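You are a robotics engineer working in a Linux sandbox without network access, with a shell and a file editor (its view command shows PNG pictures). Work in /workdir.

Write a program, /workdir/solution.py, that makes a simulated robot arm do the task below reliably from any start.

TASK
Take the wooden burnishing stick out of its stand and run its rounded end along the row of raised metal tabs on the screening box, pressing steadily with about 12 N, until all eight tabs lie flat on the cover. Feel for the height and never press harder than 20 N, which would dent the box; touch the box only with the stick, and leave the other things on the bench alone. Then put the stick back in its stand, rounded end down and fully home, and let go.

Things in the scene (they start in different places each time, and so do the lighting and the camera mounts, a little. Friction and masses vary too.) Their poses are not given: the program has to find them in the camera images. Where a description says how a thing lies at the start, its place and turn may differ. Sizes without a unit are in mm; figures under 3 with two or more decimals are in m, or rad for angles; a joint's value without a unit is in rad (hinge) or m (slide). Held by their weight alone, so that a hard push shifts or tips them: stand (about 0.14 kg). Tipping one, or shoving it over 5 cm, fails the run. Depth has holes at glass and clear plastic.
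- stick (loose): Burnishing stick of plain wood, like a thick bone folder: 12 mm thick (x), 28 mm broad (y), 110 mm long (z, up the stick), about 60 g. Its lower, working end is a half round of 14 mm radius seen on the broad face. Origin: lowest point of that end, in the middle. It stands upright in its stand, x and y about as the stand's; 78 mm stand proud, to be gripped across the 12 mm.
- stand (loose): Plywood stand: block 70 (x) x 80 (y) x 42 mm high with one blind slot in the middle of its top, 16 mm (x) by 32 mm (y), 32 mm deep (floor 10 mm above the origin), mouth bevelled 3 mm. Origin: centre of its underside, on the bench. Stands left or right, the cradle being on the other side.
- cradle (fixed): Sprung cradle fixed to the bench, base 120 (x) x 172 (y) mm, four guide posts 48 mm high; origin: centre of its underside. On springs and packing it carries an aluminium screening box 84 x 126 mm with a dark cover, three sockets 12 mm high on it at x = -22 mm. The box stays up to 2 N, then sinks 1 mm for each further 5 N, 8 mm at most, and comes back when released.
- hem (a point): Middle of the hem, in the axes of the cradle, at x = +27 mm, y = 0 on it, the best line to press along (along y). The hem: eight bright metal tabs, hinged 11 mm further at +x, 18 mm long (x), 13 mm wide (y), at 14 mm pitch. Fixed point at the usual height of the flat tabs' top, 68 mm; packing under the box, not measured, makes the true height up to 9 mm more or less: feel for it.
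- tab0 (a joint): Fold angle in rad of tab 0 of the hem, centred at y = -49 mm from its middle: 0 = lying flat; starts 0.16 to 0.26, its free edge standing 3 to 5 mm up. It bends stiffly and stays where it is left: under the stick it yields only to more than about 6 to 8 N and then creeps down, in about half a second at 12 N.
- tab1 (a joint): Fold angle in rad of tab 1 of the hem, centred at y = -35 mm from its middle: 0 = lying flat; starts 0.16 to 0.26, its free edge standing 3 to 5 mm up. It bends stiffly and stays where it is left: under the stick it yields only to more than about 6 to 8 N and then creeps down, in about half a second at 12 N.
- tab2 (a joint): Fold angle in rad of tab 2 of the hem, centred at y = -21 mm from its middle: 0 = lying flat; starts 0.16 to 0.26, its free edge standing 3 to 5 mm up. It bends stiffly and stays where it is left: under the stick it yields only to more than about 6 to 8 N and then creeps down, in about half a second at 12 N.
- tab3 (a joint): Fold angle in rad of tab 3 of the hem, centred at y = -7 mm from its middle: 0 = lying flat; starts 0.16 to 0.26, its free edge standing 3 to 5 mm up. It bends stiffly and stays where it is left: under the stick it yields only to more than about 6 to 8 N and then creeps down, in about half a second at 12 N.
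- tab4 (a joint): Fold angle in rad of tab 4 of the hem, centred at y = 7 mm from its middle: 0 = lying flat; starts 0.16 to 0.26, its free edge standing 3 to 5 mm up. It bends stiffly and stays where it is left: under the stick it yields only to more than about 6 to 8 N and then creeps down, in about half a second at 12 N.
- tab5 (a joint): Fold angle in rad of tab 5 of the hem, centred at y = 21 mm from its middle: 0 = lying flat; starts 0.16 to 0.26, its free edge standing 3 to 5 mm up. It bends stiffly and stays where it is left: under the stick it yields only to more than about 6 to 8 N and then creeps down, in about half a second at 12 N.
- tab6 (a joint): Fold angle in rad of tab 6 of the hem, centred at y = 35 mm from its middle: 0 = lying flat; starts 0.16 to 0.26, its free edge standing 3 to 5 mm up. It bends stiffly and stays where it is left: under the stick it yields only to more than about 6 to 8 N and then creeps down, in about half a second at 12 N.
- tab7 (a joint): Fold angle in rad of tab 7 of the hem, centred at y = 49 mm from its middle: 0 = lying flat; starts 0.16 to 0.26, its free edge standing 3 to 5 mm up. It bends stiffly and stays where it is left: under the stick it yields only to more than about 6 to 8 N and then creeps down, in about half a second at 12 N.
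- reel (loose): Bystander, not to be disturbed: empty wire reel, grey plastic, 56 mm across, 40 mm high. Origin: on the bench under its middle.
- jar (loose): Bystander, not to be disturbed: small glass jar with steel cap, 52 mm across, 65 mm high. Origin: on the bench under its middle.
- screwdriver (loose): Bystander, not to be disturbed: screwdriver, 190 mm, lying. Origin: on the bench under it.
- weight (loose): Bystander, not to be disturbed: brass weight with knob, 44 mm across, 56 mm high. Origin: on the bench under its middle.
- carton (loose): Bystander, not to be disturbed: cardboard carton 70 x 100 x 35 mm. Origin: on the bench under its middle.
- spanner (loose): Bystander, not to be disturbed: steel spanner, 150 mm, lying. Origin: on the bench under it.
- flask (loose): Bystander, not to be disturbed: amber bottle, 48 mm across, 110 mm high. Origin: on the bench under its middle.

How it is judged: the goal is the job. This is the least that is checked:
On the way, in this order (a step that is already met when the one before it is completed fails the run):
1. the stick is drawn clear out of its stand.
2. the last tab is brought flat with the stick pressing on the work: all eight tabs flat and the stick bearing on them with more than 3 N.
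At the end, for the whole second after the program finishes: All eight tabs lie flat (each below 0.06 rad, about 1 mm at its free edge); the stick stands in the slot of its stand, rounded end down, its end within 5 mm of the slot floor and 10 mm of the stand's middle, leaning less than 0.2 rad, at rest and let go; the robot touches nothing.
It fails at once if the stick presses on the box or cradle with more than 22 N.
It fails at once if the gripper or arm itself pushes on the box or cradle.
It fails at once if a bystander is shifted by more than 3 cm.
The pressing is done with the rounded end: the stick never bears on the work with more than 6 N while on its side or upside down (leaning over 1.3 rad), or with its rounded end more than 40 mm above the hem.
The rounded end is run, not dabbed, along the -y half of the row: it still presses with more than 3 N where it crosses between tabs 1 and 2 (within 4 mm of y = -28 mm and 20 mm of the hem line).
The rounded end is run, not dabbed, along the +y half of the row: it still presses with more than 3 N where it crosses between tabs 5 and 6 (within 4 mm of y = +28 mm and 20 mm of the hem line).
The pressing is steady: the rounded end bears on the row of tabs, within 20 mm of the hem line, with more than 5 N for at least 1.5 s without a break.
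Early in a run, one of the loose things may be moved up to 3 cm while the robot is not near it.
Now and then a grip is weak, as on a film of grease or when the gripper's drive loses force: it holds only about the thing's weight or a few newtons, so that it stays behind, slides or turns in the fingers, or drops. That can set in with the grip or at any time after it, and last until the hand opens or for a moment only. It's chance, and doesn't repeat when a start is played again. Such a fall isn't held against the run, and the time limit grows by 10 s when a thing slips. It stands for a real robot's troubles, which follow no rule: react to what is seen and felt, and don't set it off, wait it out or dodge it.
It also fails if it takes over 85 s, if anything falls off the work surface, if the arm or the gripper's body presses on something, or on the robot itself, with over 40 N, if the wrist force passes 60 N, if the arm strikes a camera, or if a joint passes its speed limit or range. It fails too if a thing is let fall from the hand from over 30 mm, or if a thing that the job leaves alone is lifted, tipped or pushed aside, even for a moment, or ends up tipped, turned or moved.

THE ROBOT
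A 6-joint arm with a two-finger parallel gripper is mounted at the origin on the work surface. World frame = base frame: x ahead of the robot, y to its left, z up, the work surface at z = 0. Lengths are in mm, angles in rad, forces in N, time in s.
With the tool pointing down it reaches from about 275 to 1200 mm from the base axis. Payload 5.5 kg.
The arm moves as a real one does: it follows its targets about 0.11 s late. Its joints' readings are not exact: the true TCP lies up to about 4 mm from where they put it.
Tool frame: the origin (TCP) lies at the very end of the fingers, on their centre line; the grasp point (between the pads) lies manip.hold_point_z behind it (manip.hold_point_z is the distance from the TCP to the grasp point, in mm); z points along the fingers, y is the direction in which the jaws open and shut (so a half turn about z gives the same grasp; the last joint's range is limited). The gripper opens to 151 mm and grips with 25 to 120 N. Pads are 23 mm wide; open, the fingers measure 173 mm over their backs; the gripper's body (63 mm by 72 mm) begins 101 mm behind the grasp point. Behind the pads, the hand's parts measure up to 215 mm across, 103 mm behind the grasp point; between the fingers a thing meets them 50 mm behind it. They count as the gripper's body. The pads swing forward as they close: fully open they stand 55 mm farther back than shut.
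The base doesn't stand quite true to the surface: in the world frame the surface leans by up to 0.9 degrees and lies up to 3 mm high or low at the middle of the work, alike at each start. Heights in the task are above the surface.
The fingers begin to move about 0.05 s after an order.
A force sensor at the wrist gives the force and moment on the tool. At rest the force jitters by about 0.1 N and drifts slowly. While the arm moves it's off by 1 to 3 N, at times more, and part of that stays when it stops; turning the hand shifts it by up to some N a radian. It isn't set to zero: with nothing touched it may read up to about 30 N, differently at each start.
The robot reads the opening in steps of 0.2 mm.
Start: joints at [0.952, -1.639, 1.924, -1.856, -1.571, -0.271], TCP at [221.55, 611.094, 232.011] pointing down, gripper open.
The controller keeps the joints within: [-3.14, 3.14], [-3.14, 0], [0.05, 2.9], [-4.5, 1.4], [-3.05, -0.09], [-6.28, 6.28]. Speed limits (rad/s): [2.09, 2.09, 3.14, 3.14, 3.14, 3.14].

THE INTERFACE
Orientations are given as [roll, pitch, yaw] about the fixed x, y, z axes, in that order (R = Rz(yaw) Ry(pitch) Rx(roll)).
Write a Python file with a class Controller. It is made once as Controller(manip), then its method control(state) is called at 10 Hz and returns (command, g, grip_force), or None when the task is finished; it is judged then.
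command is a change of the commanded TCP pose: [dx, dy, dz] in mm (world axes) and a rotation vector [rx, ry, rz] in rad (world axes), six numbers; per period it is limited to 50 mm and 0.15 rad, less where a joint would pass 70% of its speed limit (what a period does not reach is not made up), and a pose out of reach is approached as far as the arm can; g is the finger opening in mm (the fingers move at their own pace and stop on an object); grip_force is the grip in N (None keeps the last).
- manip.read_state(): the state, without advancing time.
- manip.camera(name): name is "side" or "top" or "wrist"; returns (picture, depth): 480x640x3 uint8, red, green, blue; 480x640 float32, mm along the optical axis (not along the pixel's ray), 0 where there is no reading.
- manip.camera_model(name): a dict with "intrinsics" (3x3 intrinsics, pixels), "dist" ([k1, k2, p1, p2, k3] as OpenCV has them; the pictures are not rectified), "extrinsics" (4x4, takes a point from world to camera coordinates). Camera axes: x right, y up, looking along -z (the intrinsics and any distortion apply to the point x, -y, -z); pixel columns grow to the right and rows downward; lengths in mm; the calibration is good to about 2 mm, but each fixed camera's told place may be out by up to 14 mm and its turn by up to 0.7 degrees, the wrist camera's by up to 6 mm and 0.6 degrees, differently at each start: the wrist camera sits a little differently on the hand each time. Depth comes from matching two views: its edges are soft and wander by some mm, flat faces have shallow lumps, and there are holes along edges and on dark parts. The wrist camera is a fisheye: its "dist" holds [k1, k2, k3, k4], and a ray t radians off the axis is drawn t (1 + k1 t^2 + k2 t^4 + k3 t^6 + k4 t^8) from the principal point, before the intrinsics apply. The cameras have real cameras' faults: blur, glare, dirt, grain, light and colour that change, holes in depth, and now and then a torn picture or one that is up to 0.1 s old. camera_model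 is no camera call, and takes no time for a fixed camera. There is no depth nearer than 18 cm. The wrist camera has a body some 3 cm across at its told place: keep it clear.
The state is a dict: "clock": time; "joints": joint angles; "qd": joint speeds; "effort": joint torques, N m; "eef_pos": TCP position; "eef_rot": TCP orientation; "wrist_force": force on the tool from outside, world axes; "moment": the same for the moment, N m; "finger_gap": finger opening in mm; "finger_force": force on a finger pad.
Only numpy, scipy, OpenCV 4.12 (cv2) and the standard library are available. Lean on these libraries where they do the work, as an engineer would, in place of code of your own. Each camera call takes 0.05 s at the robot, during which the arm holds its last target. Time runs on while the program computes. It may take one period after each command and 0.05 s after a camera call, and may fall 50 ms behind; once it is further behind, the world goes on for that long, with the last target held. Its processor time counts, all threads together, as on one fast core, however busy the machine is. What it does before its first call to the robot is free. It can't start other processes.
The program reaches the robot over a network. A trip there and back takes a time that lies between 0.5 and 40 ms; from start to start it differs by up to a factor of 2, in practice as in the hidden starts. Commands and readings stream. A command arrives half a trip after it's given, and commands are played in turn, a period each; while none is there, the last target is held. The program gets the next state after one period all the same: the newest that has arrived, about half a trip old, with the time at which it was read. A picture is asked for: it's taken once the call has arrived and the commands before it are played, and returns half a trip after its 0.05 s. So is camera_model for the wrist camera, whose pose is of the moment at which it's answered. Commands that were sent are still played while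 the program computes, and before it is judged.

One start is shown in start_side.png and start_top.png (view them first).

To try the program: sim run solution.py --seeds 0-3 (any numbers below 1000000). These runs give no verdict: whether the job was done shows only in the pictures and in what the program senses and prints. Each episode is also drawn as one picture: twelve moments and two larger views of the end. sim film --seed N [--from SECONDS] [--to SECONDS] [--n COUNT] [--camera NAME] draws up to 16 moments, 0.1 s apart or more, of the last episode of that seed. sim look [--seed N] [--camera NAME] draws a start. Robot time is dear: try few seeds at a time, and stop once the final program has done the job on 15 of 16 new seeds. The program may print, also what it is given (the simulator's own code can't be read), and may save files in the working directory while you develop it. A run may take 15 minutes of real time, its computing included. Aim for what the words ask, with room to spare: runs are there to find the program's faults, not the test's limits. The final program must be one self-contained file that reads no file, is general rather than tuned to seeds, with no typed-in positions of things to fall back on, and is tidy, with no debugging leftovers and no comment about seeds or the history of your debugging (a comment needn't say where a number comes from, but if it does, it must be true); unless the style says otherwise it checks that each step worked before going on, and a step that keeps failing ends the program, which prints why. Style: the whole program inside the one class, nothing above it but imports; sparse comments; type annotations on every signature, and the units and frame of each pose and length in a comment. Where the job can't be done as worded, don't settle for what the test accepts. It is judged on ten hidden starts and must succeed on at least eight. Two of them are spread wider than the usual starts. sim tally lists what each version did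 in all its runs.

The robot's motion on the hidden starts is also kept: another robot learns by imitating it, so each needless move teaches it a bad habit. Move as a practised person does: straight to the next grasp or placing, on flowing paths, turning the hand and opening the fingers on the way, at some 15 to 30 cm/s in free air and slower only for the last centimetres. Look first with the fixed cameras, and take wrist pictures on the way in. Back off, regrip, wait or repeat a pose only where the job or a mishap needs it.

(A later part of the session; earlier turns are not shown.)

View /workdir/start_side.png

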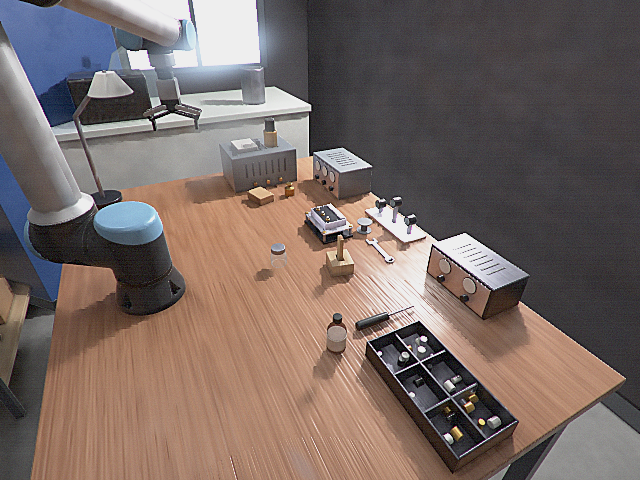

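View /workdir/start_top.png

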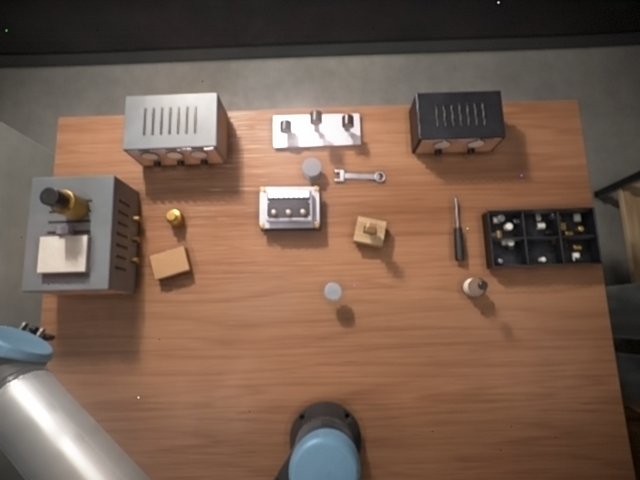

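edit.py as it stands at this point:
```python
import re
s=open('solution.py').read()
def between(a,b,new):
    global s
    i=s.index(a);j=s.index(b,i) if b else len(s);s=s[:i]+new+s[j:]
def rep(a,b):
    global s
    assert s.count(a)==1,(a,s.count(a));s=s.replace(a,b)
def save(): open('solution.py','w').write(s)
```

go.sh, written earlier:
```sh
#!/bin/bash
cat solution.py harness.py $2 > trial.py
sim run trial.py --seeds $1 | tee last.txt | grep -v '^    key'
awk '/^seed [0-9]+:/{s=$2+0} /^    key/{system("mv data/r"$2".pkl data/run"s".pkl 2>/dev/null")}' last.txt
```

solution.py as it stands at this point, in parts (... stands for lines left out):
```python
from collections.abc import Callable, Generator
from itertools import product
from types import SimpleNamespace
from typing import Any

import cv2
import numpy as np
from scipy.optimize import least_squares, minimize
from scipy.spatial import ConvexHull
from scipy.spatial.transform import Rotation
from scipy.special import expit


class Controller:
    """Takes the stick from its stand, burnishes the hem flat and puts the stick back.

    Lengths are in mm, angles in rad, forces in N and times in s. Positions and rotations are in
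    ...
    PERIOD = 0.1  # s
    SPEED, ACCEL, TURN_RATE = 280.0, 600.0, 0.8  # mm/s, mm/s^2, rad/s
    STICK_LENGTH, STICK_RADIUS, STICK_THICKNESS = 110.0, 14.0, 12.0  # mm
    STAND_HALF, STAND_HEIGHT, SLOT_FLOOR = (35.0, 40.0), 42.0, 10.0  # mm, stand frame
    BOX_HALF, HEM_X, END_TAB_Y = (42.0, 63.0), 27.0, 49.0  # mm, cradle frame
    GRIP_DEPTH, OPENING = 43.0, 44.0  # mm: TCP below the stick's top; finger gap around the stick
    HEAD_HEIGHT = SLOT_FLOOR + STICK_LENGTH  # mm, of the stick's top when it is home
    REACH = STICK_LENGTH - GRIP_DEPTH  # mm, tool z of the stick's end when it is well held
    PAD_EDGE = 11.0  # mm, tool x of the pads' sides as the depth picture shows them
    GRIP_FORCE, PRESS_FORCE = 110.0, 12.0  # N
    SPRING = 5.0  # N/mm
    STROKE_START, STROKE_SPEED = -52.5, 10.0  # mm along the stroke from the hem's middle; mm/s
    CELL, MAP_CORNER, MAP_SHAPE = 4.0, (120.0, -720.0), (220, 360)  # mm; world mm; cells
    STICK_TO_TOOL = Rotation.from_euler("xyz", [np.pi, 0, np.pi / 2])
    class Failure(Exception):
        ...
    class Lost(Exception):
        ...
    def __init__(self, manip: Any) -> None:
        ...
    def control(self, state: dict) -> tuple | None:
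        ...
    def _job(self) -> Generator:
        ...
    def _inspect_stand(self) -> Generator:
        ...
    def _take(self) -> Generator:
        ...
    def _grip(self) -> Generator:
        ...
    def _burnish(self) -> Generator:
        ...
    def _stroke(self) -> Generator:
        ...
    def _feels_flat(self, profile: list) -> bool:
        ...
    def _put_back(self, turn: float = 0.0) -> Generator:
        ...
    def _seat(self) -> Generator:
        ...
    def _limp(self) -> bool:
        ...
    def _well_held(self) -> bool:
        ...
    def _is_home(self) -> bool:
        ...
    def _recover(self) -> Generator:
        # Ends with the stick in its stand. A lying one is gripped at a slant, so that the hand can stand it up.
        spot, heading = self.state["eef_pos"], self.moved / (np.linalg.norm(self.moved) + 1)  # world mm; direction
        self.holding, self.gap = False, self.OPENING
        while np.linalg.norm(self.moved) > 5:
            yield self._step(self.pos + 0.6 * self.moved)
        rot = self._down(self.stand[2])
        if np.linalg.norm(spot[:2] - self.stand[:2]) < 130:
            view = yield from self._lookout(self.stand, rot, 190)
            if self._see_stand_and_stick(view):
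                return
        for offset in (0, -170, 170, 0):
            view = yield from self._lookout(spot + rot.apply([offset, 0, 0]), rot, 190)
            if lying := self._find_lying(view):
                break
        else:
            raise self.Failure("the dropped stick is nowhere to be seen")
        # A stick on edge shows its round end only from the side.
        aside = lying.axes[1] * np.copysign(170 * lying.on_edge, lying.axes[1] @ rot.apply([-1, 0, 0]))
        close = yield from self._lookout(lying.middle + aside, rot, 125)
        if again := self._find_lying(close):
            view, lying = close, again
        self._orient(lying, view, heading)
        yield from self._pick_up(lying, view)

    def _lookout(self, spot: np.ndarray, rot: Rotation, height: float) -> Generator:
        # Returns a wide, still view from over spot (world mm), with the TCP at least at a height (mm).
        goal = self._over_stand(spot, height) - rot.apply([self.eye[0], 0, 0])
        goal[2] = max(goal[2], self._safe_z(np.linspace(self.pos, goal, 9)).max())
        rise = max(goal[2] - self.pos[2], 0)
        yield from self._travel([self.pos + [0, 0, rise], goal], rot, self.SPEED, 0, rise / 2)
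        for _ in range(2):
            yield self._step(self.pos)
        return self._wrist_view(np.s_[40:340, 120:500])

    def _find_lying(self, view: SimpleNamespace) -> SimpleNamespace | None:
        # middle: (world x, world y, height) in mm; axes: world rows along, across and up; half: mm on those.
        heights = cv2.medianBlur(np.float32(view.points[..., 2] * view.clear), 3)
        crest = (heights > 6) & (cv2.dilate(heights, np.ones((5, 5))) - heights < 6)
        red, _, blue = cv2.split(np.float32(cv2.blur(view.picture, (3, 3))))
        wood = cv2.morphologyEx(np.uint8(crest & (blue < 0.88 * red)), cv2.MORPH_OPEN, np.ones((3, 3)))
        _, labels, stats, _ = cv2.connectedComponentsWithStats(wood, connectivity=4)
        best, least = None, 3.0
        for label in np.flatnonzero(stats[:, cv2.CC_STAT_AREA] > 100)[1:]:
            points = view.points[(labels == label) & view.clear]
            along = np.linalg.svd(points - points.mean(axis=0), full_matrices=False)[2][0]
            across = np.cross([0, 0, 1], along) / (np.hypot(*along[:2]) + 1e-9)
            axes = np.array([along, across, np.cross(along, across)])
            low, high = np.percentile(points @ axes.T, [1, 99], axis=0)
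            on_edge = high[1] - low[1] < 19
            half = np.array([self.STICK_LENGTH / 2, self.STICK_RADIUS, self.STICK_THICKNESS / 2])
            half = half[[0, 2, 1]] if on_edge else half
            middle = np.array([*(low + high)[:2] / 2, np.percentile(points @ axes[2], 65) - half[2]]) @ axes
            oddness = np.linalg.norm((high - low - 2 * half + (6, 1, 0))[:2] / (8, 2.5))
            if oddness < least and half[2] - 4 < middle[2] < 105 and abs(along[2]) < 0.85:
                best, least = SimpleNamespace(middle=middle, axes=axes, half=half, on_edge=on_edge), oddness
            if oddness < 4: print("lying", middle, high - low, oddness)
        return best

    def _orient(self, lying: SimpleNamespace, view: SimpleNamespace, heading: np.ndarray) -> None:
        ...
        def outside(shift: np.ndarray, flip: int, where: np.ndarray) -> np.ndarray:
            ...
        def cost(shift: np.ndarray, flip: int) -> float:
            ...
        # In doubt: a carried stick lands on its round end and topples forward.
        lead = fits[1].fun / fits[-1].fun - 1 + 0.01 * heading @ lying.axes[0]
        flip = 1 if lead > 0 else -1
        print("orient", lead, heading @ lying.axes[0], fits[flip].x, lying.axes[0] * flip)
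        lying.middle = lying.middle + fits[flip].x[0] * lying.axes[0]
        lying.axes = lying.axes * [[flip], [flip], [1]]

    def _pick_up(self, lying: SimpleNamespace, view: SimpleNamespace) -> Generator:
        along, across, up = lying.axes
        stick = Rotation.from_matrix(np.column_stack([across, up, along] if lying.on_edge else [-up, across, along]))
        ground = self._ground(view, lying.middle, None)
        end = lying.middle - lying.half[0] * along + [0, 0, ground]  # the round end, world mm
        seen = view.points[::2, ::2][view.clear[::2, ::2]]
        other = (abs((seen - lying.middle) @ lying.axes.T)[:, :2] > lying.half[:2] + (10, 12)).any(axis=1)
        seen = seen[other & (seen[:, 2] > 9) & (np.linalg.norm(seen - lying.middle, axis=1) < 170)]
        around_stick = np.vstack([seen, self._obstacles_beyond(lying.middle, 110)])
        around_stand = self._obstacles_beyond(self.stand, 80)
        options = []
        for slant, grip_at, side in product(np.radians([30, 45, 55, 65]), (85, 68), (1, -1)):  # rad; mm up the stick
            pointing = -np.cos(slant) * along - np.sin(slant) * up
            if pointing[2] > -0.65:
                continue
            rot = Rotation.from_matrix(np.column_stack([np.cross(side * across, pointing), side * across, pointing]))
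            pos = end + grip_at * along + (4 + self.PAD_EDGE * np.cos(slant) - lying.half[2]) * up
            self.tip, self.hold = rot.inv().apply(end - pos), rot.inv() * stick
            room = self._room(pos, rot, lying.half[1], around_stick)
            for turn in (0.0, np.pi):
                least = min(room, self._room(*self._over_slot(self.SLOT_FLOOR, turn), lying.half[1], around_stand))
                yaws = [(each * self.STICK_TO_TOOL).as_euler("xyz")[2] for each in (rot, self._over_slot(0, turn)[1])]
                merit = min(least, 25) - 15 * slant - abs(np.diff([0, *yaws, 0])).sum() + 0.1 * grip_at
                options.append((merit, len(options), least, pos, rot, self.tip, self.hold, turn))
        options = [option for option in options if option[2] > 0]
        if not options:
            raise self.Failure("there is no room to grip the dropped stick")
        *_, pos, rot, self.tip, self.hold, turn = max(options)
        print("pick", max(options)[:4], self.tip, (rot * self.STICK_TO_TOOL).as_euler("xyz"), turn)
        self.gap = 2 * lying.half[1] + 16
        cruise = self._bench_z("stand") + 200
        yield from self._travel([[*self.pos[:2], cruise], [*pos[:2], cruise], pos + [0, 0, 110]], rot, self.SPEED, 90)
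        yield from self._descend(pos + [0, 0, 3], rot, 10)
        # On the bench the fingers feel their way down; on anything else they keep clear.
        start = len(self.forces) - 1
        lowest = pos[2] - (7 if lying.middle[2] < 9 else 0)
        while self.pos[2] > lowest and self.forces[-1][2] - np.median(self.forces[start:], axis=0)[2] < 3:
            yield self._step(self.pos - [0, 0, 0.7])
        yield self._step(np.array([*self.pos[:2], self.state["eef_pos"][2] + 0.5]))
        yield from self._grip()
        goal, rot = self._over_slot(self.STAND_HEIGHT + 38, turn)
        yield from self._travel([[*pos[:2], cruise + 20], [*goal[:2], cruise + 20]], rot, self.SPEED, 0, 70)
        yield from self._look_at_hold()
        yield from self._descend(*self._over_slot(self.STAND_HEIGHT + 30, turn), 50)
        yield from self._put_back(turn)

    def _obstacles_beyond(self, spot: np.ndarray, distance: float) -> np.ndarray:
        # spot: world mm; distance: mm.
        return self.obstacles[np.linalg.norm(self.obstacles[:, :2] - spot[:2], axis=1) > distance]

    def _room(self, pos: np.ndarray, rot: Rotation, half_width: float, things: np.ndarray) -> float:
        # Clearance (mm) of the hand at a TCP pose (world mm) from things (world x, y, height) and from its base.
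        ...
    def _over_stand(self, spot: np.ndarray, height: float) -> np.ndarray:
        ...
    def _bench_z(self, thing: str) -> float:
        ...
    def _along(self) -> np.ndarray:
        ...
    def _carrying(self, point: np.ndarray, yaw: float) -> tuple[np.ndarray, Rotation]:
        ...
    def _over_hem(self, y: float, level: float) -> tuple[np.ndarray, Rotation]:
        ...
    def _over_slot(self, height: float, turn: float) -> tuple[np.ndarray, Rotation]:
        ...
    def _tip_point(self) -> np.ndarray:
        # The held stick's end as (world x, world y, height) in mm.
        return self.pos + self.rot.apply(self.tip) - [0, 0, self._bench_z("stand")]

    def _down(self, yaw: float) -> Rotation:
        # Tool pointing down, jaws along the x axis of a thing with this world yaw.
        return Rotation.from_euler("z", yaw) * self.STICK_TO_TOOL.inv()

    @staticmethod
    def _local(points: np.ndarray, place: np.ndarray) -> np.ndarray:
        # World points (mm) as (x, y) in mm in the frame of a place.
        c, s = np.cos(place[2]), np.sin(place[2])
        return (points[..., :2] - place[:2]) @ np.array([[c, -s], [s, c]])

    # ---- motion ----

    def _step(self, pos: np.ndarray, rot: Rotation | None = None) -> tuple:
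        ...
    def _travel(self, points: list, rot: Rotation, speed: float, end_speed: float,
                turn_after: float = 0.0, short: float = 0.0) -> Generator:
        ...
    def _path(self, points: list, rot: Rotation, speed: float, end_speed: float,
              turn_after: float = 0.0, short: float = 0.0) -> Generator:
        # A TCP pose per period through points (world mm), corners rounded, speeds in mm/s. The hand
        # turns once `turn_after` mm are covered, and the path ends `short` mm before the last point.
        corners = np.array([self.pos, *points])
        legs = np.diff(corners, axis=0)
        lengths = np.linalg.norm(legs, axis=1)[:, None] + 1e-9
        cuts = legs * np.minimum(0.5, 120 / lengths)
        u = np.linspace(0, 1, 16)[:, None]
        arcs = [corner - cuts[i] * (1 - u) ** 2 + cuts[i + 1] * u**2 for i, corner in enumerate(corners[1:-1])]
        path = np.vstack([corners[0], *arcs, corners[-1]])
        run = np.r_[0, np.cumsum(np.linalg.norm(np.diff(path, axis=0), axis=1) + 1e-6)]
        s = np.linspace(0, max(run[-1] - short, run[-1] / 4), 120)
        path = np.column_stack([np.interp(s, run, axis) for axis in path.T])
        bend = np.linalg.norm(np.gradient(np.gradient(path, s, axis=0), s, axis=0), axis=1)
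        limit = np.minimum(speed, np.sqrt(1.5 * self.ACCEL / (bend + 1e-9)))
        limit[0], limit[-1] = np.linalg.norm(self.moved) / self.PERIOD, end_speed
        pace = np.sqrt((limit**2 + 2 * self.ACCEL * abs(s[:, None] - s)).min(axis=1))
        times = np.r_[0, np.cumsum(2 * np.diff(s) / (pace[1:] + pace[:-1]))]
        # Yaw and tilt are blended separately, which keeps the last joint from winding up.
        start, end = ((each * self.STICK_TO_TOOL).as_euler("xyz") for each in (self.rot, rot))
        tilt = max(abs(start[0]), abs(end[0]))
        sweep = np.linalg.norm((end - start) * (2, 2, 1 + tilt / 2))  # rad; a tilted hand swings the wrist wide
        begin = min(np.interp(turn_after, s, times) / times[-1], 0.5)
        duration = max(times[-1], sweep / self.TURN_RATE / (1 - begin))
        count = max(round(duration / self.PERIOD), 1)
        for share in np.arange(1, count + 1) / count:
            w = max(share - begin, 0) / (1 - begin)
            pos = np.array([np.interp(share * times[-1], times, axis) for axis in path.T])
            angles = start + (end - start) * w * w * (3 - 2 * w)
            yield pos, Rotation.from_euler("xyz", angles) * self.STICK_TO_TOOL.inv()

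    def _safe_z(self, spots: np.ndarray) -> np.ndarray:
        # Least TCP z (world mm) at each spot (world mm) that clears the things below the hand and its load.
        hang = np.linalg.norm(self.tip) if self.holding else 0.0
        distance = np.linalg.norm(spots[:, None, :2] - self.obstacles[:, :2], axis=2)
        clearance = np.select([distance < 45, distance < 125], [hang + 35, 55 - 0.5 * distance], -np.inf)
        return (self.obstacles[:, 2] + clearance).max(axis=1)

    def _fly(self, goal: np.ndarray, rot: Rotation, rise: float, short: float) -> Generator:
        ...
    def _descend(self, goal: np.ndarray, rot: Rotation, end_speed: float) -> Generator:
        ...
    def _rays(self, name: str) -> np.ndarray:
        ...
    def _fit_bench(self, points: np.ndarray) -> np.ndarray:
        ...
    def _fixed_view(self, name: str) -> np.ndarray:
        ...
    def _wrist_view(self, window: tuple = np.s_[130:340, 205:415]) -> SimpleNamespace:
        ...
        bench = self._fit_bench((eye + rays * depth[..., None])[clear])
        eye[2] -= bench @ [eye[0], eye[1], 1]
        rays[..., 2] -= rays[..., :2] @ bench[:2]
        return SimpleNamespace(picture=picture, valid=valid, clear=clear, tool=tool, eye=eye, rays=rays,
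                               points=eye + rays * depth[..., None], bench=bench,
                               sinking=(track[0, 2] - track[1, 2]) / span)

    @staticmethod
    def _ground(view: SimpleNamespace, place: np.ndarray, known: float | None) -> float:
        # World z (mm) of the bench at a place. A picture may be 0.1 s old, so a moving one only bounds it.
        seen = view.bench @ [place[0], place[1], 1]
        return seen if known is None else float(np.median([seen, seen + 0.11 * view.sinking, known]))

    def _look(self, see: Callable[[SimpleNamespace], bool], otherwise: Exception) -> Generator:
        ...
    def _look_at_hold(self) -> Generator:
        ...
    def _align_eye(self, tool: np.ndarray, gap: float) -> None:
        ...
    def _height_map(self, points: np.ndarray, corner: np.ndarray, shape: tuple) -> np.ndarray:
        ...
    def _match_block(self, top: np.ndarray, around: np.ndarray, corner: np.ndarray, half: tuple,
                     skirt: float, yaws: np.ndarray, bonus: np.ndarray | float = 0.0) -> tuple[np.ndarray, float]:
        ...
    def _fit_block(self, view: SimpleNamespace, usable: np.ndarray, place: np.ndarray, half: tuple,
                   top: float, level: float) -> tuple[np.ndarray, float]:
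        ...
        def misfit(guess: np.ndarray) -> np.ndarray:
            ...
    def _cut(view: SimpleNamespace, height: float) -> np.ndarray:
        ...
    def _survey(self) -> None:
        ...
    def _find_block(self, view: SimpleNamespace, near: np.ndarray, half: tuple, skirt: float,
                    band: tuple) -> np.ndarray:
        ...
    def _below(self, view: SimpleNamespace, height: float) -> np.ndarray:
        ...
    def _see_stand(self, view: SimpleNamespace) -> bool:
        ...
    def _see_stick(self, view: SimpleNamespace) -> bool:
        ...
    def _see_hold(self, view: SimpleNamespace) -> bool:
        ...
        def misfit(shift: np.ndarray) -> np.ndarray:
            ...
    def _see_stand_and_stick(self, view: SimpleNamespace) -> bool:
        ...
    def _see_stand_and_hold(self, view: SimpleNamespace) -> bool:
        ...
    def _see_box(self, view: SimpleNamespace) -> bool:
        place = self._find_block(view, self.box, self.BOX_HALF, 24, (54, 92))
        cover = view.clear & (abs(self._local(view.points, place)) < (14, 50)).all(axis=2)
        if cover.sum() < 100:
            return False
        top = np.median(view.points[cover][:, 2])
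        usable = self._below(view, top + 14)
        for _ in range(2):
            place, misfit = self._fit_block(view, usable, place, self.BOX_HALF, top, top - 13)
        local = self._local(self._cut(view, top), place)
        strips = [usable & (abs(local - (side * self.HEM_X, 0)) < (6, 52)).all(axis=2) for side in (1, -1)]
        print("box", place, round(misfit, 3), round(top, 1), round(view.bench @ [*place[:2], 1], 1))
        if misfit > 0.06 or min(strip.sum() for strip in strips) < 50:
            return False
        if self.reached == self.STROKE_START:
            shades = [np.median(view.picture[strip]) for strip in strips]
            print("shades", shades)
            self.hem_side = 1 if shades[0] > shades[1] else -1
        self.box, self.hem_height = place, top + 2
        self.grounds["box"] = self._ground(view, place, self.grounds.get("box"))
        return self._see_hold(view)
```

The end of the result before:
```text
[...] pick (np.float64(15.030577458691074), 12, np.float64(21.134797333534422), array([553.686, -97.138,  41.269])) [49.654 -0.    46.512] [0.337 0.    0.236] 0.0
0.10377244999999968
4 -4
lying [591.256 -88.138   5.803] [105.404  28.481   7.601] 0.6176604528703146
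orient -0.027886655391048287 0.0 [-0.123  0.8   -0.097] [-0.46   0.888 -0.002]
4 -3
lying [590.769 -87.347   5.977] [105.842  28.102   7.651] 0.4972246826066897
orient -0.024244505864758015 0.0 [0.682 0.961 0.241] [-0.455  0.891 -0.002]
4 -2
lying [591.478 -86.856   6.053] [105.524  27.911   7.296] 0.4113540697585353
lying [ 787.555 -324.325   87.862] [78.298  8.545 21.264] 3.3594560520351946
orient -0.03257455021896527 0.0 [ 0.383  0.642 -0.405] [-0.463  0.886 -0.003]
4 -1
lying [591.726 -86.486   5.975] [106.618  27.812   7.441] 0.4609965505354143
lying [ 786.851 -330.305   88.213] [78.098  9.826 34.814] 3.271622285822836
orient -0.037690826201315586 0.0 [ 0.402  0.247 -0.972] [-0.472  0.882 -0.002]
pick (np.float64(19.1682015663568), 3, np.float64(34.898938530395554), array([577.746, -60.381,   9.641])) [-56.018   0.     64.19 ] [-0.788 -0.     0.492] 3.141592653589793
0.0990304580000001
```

```bash
cd /workdir; cat > e5.py <<'E'
from edit import *
import edit
between("        # A stick on edge shows","    def _lookout(",'''        for _ in range(2):
            # A stick on edge shows its round end only from the side.
            aside = lying.axes[1] * np.copysign(170 * lying.on_edge, -lying.axes[1] @ lying.middle)
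            close = yield from self._lookout(lying.middle + aside, rot, 125)
            if again := self._find_lying(close):
                view, lying = close, again
            elif view is None:
                raise self.Lost
            self._orient(lying, view, heading)
            things = self._things_around(lying, view)
            if plan := self._plan_standing(lying, things):
                yield from self._stand_up(lying, *plan)
                return
            yield from self._lay_aside(lying, things)
            view, heading = None, 3 * lying.axes[0]
        raise self.Failure("there is no room to stand the dropped stick up")

''')
rep("on_edge=on_edge), oddness","on_edge=on_edge), oddness\n                best.ground = self._ground(view, middle, None)")
rep("            if oddness < least and half[2] - 4 < middle[2] < 105 and abs(along[2]) < 0.85:","            at_hand = np.linalg.norm((middle - view.eye)[:2]) < 260 and np.linalg.norm(middle[:2]) > 275\n            if oddness < least and at_hand and half[2] - 4 < middle[2] < 105 and abs(along[2]) < 0.85:")
rep("None, 3.0","None, 2.5")
between("    def _pick_up(","    def _obstacles_beyond(",'''    def _things_around(self, lying: SimpleNamespace, view: SimpleNamespace) -> np.ndarray:
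        # All but the stick, as (world x, world y, height) in mm: from the wrist nearby, else from the survey.
        seen = view.points[::2, ::2][view.clear[::2, ::2]]
        other = (abs((seen - lying.middle) @ lying.axes.T)[:, :2] > lying.half[:2] + (10, 12)).any(axis=1)
        seen = seen[other & (seen[:, 2] > 5) & (np.linalg.norm(seen - lying.middle, axis=1) < 220)]
        return np.vstack([seen, self._obstacles_beyond(lying.middle, 110)])

    def _grasps(self, lying: SimpleNamespace, things: np.ndarray, slants: list, grips: list) -> Generator:
        # Grasps at slants (degrees from the stick) and grips (mm from its round end), each with its TCP pose
        # (world, mm), the stick's pose (tool, mm) and the hand's clearance (mm).
        along, across, up = lying.axes
        stick = Rotation.from_matrix(np.column_stack([across, up, along] if lying.on_edge else [-up, across, along]))
        end = lying.middle - lying.half[0] * along + [0, 0, lying.ground]
        for slant, grip, side in product(np.radians(slants), grips, (1, -1)):
            pointing = -np.cos(slant) * along - np.sin(slant) * up
            if pointing[2] < -0.65:
                rot = Rotation.from_matrix(np.column_stack([side * np.cross(across, pointing), side * across, pointing]))
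                pos = end + grip * along + (4 + self.PAD_EDGE * abs(np.cos(slant)) - lying.half[2]) * up
                yield SimpleNamespace(pos=pos, rot=rot, tip=rot.inv().apply(end - pos), hold=rot.inv() * stick,
                                      slant=slant, grip=grip, room=self._room(pos, rot, lying.half[1], things))

    def _plan_standing(self, lying: SimpleNamespace, things: np.ndarray) -> tuple | None:
        # The grasp, and the stick's turn (rad) in the stand, that leave room at both places.
        around_stand = self._obstacles_beyond(self.stand, 80)
        best, best_merit = None, -np.inf
        for grasp, turn in product(self._grasps(lying, things, [30, 45, 55], [85, 70]), (0.0, np.pi)):
            self.tip, self.hold = grasp.tip, grasp.hold
            pos, rot = self._over_slot(self.SLOT_FLOOR, turn)
            room = min(grasp.room, self._room(pos, rot, lying.half[1], around_stand), 25)
            turning = abs(np.diff([0, self._angles(grasp.rot)[2], self._angles(rot)[2], 0])).sum()
            merit = room - 15 * grasp.slant - turning + 0.1 * grasp.grip
            if room > 5 and merit > best_merit:
                best, best_merit = (grasp, turn), merit
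        return best

    def _pick_up(self, lying: SimpleNamespace, grasp: SimpleNamespace) -> Generator:
        print("pick", grasp.pos, self._angles(grasp.rot), grasp.tip, grasp.room, self.state["clock"])
        self.tip, self.hold, self.gap = grasp.tip, grasp.hold, 2 * lying.half[1] + 14
        over = [[*self.pos[:2], self.CRUISE], [*grasp.pos[:2], self.CRUISE], grasp.pos + [0, 0, 110]]
        yield from self._travel(over, grasp.rot, self.SPEED, 90)
        yield from self._descend(grasp.pos + [0, 0, 4], grasp.rot, 10)
        # On the bench the fingers feel their way down; on anything else they keep clear.
        yield from self._lower(12 if lying.middle[2] < 9 else 4)
        yield from self._grip()

    def _stand_up(self, lying: SimpleNamespace, grasp: SimpleNamespace, turn: float) -> Generator:
        yield from self._pick_up(lying, grasp)
        goal, rot = self._over_slot(0, turn)
        yield from self._travel([[*self.pos[:2], self.CRUISE], [*goal[:2], self.CRUISE]], rot, self.SPEED, 0, 70)
        yield from self._look_at_hold()
        yield from self._descend(*self._over_slot(self.STAND_HEIGHT + 30, turn), 50)
        yield from self._put_back(turn)

    def _lay_aside(self, lying: SimpleNamespace, things: np.ndarray) -> Generator:
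        # Move a hemmed-in stick to a free spot of the bench, and update `lying`.
        grasp = max(self._grasps(lying, things, [70, 90, 110], [25, 40, 55, 70, 85]), key=self._ease, default=None)
        if grasp is None or grasp.room < -4:
            raise self.Failure("there is no room to grip the dropped stick")
        along = np.array([0, np.copysign(1, lying.axes[0, 1]), 0])
        axes = np.array([along, np.cross([0, 0, 1], along), [0, 0, 1]])
        spots = lying.middle[:2] + np.mgrid[-160:161:20, -160:161:20].reshape(2, -1).T
        spots = spots[np.linalg.norm(spots, axis=1) > 380]
        free = [cdist(spots + ahead * along[:2], things[:, :2]).min(axis=1) for ahead in (-20, 50, 120)]
        spot = spots[np.argmax(np.min(free, axis=0) - 0.1 * np.linalg.norm(spots - lying.middle[:2], axis=1))]
        swing = Rotation.from_matrix(axes.T @ lying.axes)
        middle = np.array([*spot, lying.half[2]])
        goal = middle + swing.apply(grasp.pos - lying.middle)
        yield from self._pick_up(lying, grasp)
        height = self._safe_z(np.linspace(self.pos, goal, 9)).max(initial=self.pos[2] + 70)
        over = [[*self.pos[:2], height], [*goal[:2], height], goal + [0, 0, 40]]
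        yield from self._travel(over, swing * grasp.rot, self.SPEED, 100, 50)
        yield from self._descend(goal + [0, 0, 7], self.rot, 10)
        yield from self._lower(20)
        self.holding, self.gap = False, 2 * lying.half[1] + 16
        for _ in range(3):
            yield self._step(self.pos)
        lying.middle, lying.axes = middle, axes

    @staticmethod
    def _ease(grasp: SimpleNamespace) -> float:
        return min(grasp.room, 15) - 10 * abs(np.cos(grasp.slant)) - 0.05 * abs(grasp.grip - 55)

''')
rep("    def _safe_z(",'''    def _lower(self, depth: float) -> Generator:
        # Creep down by `depth` mm, or until something is felt.
        start, lowest = len(self.forces) - 1, self.pos[2] - depth
        while self.pos[2] > lowest:
            yield self._step(self.pos - [0, 0, 0.7])
            if self.forces[-1][2] - np.median(self.forces[start:], axis=0)[2] > 3:
                yield self._step(np.array([*self.pos[:2], self.state["eef_pos"][2] + 0.7]))
                return

    def _safe_z(''')
rep("    @staticmethod\n    def _local(",'''    def _angles(self, rot: Rotation) -> np.ndarray:
        # A tool rotation as two tilts from pointing down and a world yaw as in _down.
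        return (rot * self.STICK_TO_TOOL).as_euler("xyz")

    @staticmethod
    def _local(''')
rep('((each * self.STICK_TO_TOOL).as_euler("xyz") for each in (self.rot, rot))','self._angles(self.rot), self._angles(rot)')
rep("import ConvexHull\n","import ConvexHull\nfrom scipy.spatial.distance import cdist\n")
rep("    SPRING =","    CRUISE = 215.0  # mm, world z of the TCP while the hand is tilted and swung round\n    SPRING =")
save()
E
python3 e5.py; ./go.sh 0-5 sab_drop.py | grep -v -e shades -e '  hold' -e '  stand' -e '  box' | cut -c1-200
```

```text
seed 0: stopped at 16.58 s: the force at the wrist passed 60 N (16.58 s, 0.52 s of it while the program computed)
  peaks (forces smoothed over 0.04 s; joint_speed as a share of its limit): {'wrist_N': 60.85, 'joint_speed': 0.54}
  printed:
    head [0.995 2.064] 120.3 0.013
    SAB drop _burnish/_fly 7 6.0583 [475.197 -34.052 198.328]
    Lost the stick; looking for it.
    lying [509.445 214.502  45.811] [112.875   9.037   7.955] 1.359163879627566
    lying [459.436  76.656   5.96 ] [105.482  28.977   7.719] 0.812152515467534
    lying [459.23   77.905   6.127] [107.71   28.178   7.523] 0.6610495258970038
    orient -0.05909743805212375 -0.9146473434602287 [ 0.348 -0.026  0.355] [-0.072  0.997 -0.001]
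    pick [457.105 107.478   5.972] [ 0.001  0.    -3.07 ] [85. -0. -2.] 6.004521049279749 9.2333
seed 1: ran (25.84 s, 0.61 s of it while the program computed)
  peaks (forces smoothed over 0.04 s; joint_speed as a share of its limit): {'wrist_N': 18.31, 'joint_speed': 0.6}
  printed:
    head [1.419 2.623] 119.7 0.017
    SAB drop _burnish/_fly 15 5.8583 [541.346  60.971 239.919]
    Lost the stick; looking for it.
    lying [582.783 -92.669  13.453] [102.364  10.37    7.34 ] 0.3243699188838715
    lying [581.906 -90.813  13.402] [101.904  14.344   9.488] 1.362966797452589
    orient 0.003632230237788487 0.9595070926834997 [ 0.985  0.791 -0.102] [ 0.225 -0.974  0.004]
    pick [575.388 -62.565   9.335] [-0.353  0.     0.227] [ 21.359  -0.    -14.412] 6.259525811830596 9.1333
    lying [ 419.632 -170.972   13.377] [103.081  15.155  12.973] 1.6658438203536603
    lying [ 482.027 -469.666   12.941] [89.214  5.081 12.403] 3.0035760001248923
    orient 0.025943395594927046 2.9994791912601526 [-2.125  0.255 -0.18 ] [ 0.007 -1.     0.017]
    pick [ 419.617 -169.018    7.421] [-0.017  0.     0.007] [ 55.  -0. -10.] 14.278706118766465 17.925
    Stopped: there is no room to stand the dropped stick up
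seed 2: ran (47.58 s, 0.62 s of it while the program computed)
  peaks (forces smoothed over 0.04 s; joint_speed as a share of its limit): {'wrist_N': 16.54, 'joint_speed': 0.37}
  printed:
    head [-0.493  0.53 ] 119.0 0.017
    felt -0.4 [0.038 0.024 0.034 0.081 0.046 0.053 0.009 0.   ]
    SAB drop _put_back/_fly 14 22.3 [620.525 -26.195 216.519]
    Lost the stick; looking for it.
    lying [637.081 -66.319  13.309] [103.665  10.914   7.952] 0.05418185991196027
    lying [636.19  -64.103  13.025] [101.276  14.389  10.567] 1.3975981890584743
    orient 0.0009348745705785108 -0.015445190280615554 [ 0.365  0.386 -0.756] [-0.434 -0.901  0.017]
    pick [635.96  -64.58    6.627] [-0.017  0.    -0.449] [ 55.  -0. -10.] 23.662832660127926 26.2667
    lying [ 474.665 -103.744   13.359] [100.437  14.155   9.136] 1.338329615726076
    lying [ 536.029 -369.247   10.084] [81.737 18.173  5.531] 3.99710206958664
    orient 0.03659494147983978 2.9997525894187036 [-1.384 -0.13  -1.486] [ 0.012 -1.     0.005]
    pick [ 474.824 -117.371   15.896] [0.78  0.    0.012] [51.069 -0.    47.926] 5.440635793829912 35.3917
    retry _see_hold
    retry _see_hold
    retry _see_hold
    retry _see_hold
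    retry _see_hold
    retry _see_hold
    Stopped: the wrist camera does not show the held stick
seed 3: ran (63.33 s, 0.66 s of it while the program computed)
  peaks (forces smoothed over 0.04 s; joint_speed as a share of its limit): {'wrist_N': 44.64, 'joint_speed': 0.42}
  printed:
    head [0.869 2.33 ] 119.5 0.017
    SAB drop _burnish/_fly 10 6.2833 [515.359  51.628 233.517]
    Lost the stick; looking for it.
    lying [513.711 -83.073   5.972] [104.736  28.298   7.876] 0.5273990338995422
    lying [514.87  -83.712   6.061] [106.941  27.448   7.339] 0.4089078572462553
    orient -0.06943157572682501 -0.9327348559545867 [1.244 0.199 0.365] [ 0.018 -1.     0.004]
    pick [514.848 -82.476   9.294] [-0.004  0.     0.018] [55.  0. -2.] 35.72959688018 9.1583
    lying [ 537.426 -227.709   61.306] [108.226  27.996  10.807] 0.6617307293863615
    lying [ 514.193 -232.287   26.747] [106.925   9.832   3.813] 0.5932611715081011
    lying [ 353.733 -203.162    6.017] [105.855  28.084   7.281] 0.49168533244642804
    lying [ 523.385 -417.436   10.645] [88.508 16.923  6.397] 3.0599696226248003
    orient -0.09341476579573449 -2.9999400992845375 [ 1.229  0.195 -0.312] [-0.003 -1.     0.005]
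    pick [ 353.637 -231.902   19.164] [ 0.78  -0.    -0.003] [56.018  0.    64.19 ] 49.833501775305024 19.65
    seat [490.304 130.539   8.696] [-0.066  0.     3.515]
    head [ 0.378 12.003] 118.9 0.028
    felt -1.4 [0.116 0.125 0.11  0.131 0.098 0.093 0.042 0.   ]
    seat [489.339 129.486   9.289] [0.134 0.034 3.935]
    head [ 0.132 -4.853] 119.2 0.013
    Done: the tabs feel flat and the stick is home.
seed 4: ran (54.52 s, 0.51 s of it while the program computed)
  peaks (forces smoothed over 0.04 s; joint_speed as a share of its limit): {'wrist_N': 29.67, 'joint_speed': 0.29}
  printed:
    head [0.627 1.885] 119.3 0.013
    SAB drop _burnish/_fly 5 6.5333 [ 649.415 -199.801  153.14 ]
    Lost the stick; looking for it.
    lying [848.749  47.728   8.399] [72.683 25.779  6.458] 3.9449714893614836
    lying [659.557 -82.462   6.014] [104.593  28.66    7.405] 0.6680976119485218
    lying [466.783 172.327  -3.893] [80.785 10.284  7.199] 2.915915383216105
    lying [659.623 -83.057   5.968] [105.532  28.332   7.332] 0.5660086297694314
    orient -0.0347141418876102 -0.9559792388066327 [ 0.361  0.489 -0.073] [-0.228  0.974 -0.001]
    pick [656.281 -68.802   7.646] [-0.611  0.     0.23 ] [-54.869   0.     43.68 ] 25.024857350920612 11.2
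    seat [ 648.076 -201.551    9.371] [-0.083 -0.33  15.315]
    head [ 2.436 -7.84 ] 118.8 0.013
    felt 0.0 [0.    0.063 0.09  0.095 0.13  0.057 0.084 0.078]
    seat [ 648.759 -202.701    9.127] [0.054 1.151 7.068]
    head [-0.413  0.347] 119.4 0.019
    Done: the tabs feel flat and the stick is home.
seed 5: stopped at 66.03 s: the force at the wrist passed 60 N (66.03 s, 0.68 s of it while the program computed)
  peaks (forces smoothed over 0.04 s; joint_speed as a share of its limit): {'wrist_N': 60.6, 'joint_speed': 0.31}
  printed:
    head [-0.017  2.178] 120.9 0.013
    retry _see_hold
    retry _see_hold
    retry _see_hold
    retry _see_hold
    retry _see_hold
    retry _see_hold
    Lost the stick; looking for it.
    head [ 0.156 -6.025] 120.9 0.011
    head [-0.275 -3.842] 120.5 0.012
    retry _see_hold
    retry _see_hold
    retry _see_hold
    retry _see_hold
    retry _see_hold
    retry _see_hold
    Lost the stick; looking for it.
    head [ 0.274 -5.704] 120.9 0.016
    head [-1.084 -4.564] 120.6 0.013
    retry _see_hold
    retry _see_hold
    retry _see_hold
    retry _see_hold
    retry _see_hold
    retry _see_hold
    Lost the stick; looking for it.
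    head [-0.726 -5.889] 120.7 0.013
    head [-1.338 -4.41 ] 120.6 0.012
    retry _see_hold
    retry _see_hold
    retry _see_hold
    retry _see_hold
    retry _see_hold
    retry _see_hold
    Lost the stick; looking for it.
    head [-0.819 -6.438] 120.7 0.008
    head [-1.891 -4.049] 120.6 0.011
    retry _see_hold
    retry _see_hold
    retry _see_hold
    retry _see_hold
    retry _see_hold
    retry _see_hold
    Lost the stick; looking for it.
    head [-1.113 -5.714] 120.6 0.018
    head [-1.905 -4.369] 120.7 0.013
    felt -1.8 [0.063 0.    0.094 0.146 0.103 0.113 0.102 0.124]
    SAB drop _put_back/_fly 8 47.5417 [ 604.676 -124.669  193.416]
    Lost the stick; looking for it.
    lying [567.958  20.417   5.943] [107.025  27.992   7.628] 0.5480003749391781
    lying [567.64   21.201   6.217] [106.966  28.352   7.296] 0.655572398190032
    orient -0.07102617935402449 -0.963815950008011 [1.267 0.231 0.586] [-0.289  0.957 -0.001]
    pick [559.326  48.711   7.316] [-0.787  0.     0.293] [-56.018   0.     64.19 ] 30.490496548179635 50.625
    seat [459.426 284.486  42.8  ] [-0.092  0.092 19.661]
    The stick caught on the stand; aiming again.
    seat [458.982 284.682  42.857] [-1.084 -0.397  7.573]
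    The stick caught on the stand; aiming again.
    seat [458.711 284.802  41.851] [-0.001  0.529 40.259]
    The stick caught on the stand; aiming again.
seed 0 drawn, picture: /workdir/pics/film_42_0.png
seed 1 drawn, picture: /workdir/pics/film_42_1.png
seed 2 drawn, picture: /workdir/pics/film_42_2.png
seed 3 drawn, picture: /workdir/pics/film_42_3.png
seed 4 drawn, picture: /workdir/pics/film_42_4.png
seed 5 drawn, picture: /workdir/pics/film_42_5.png
6 run
```

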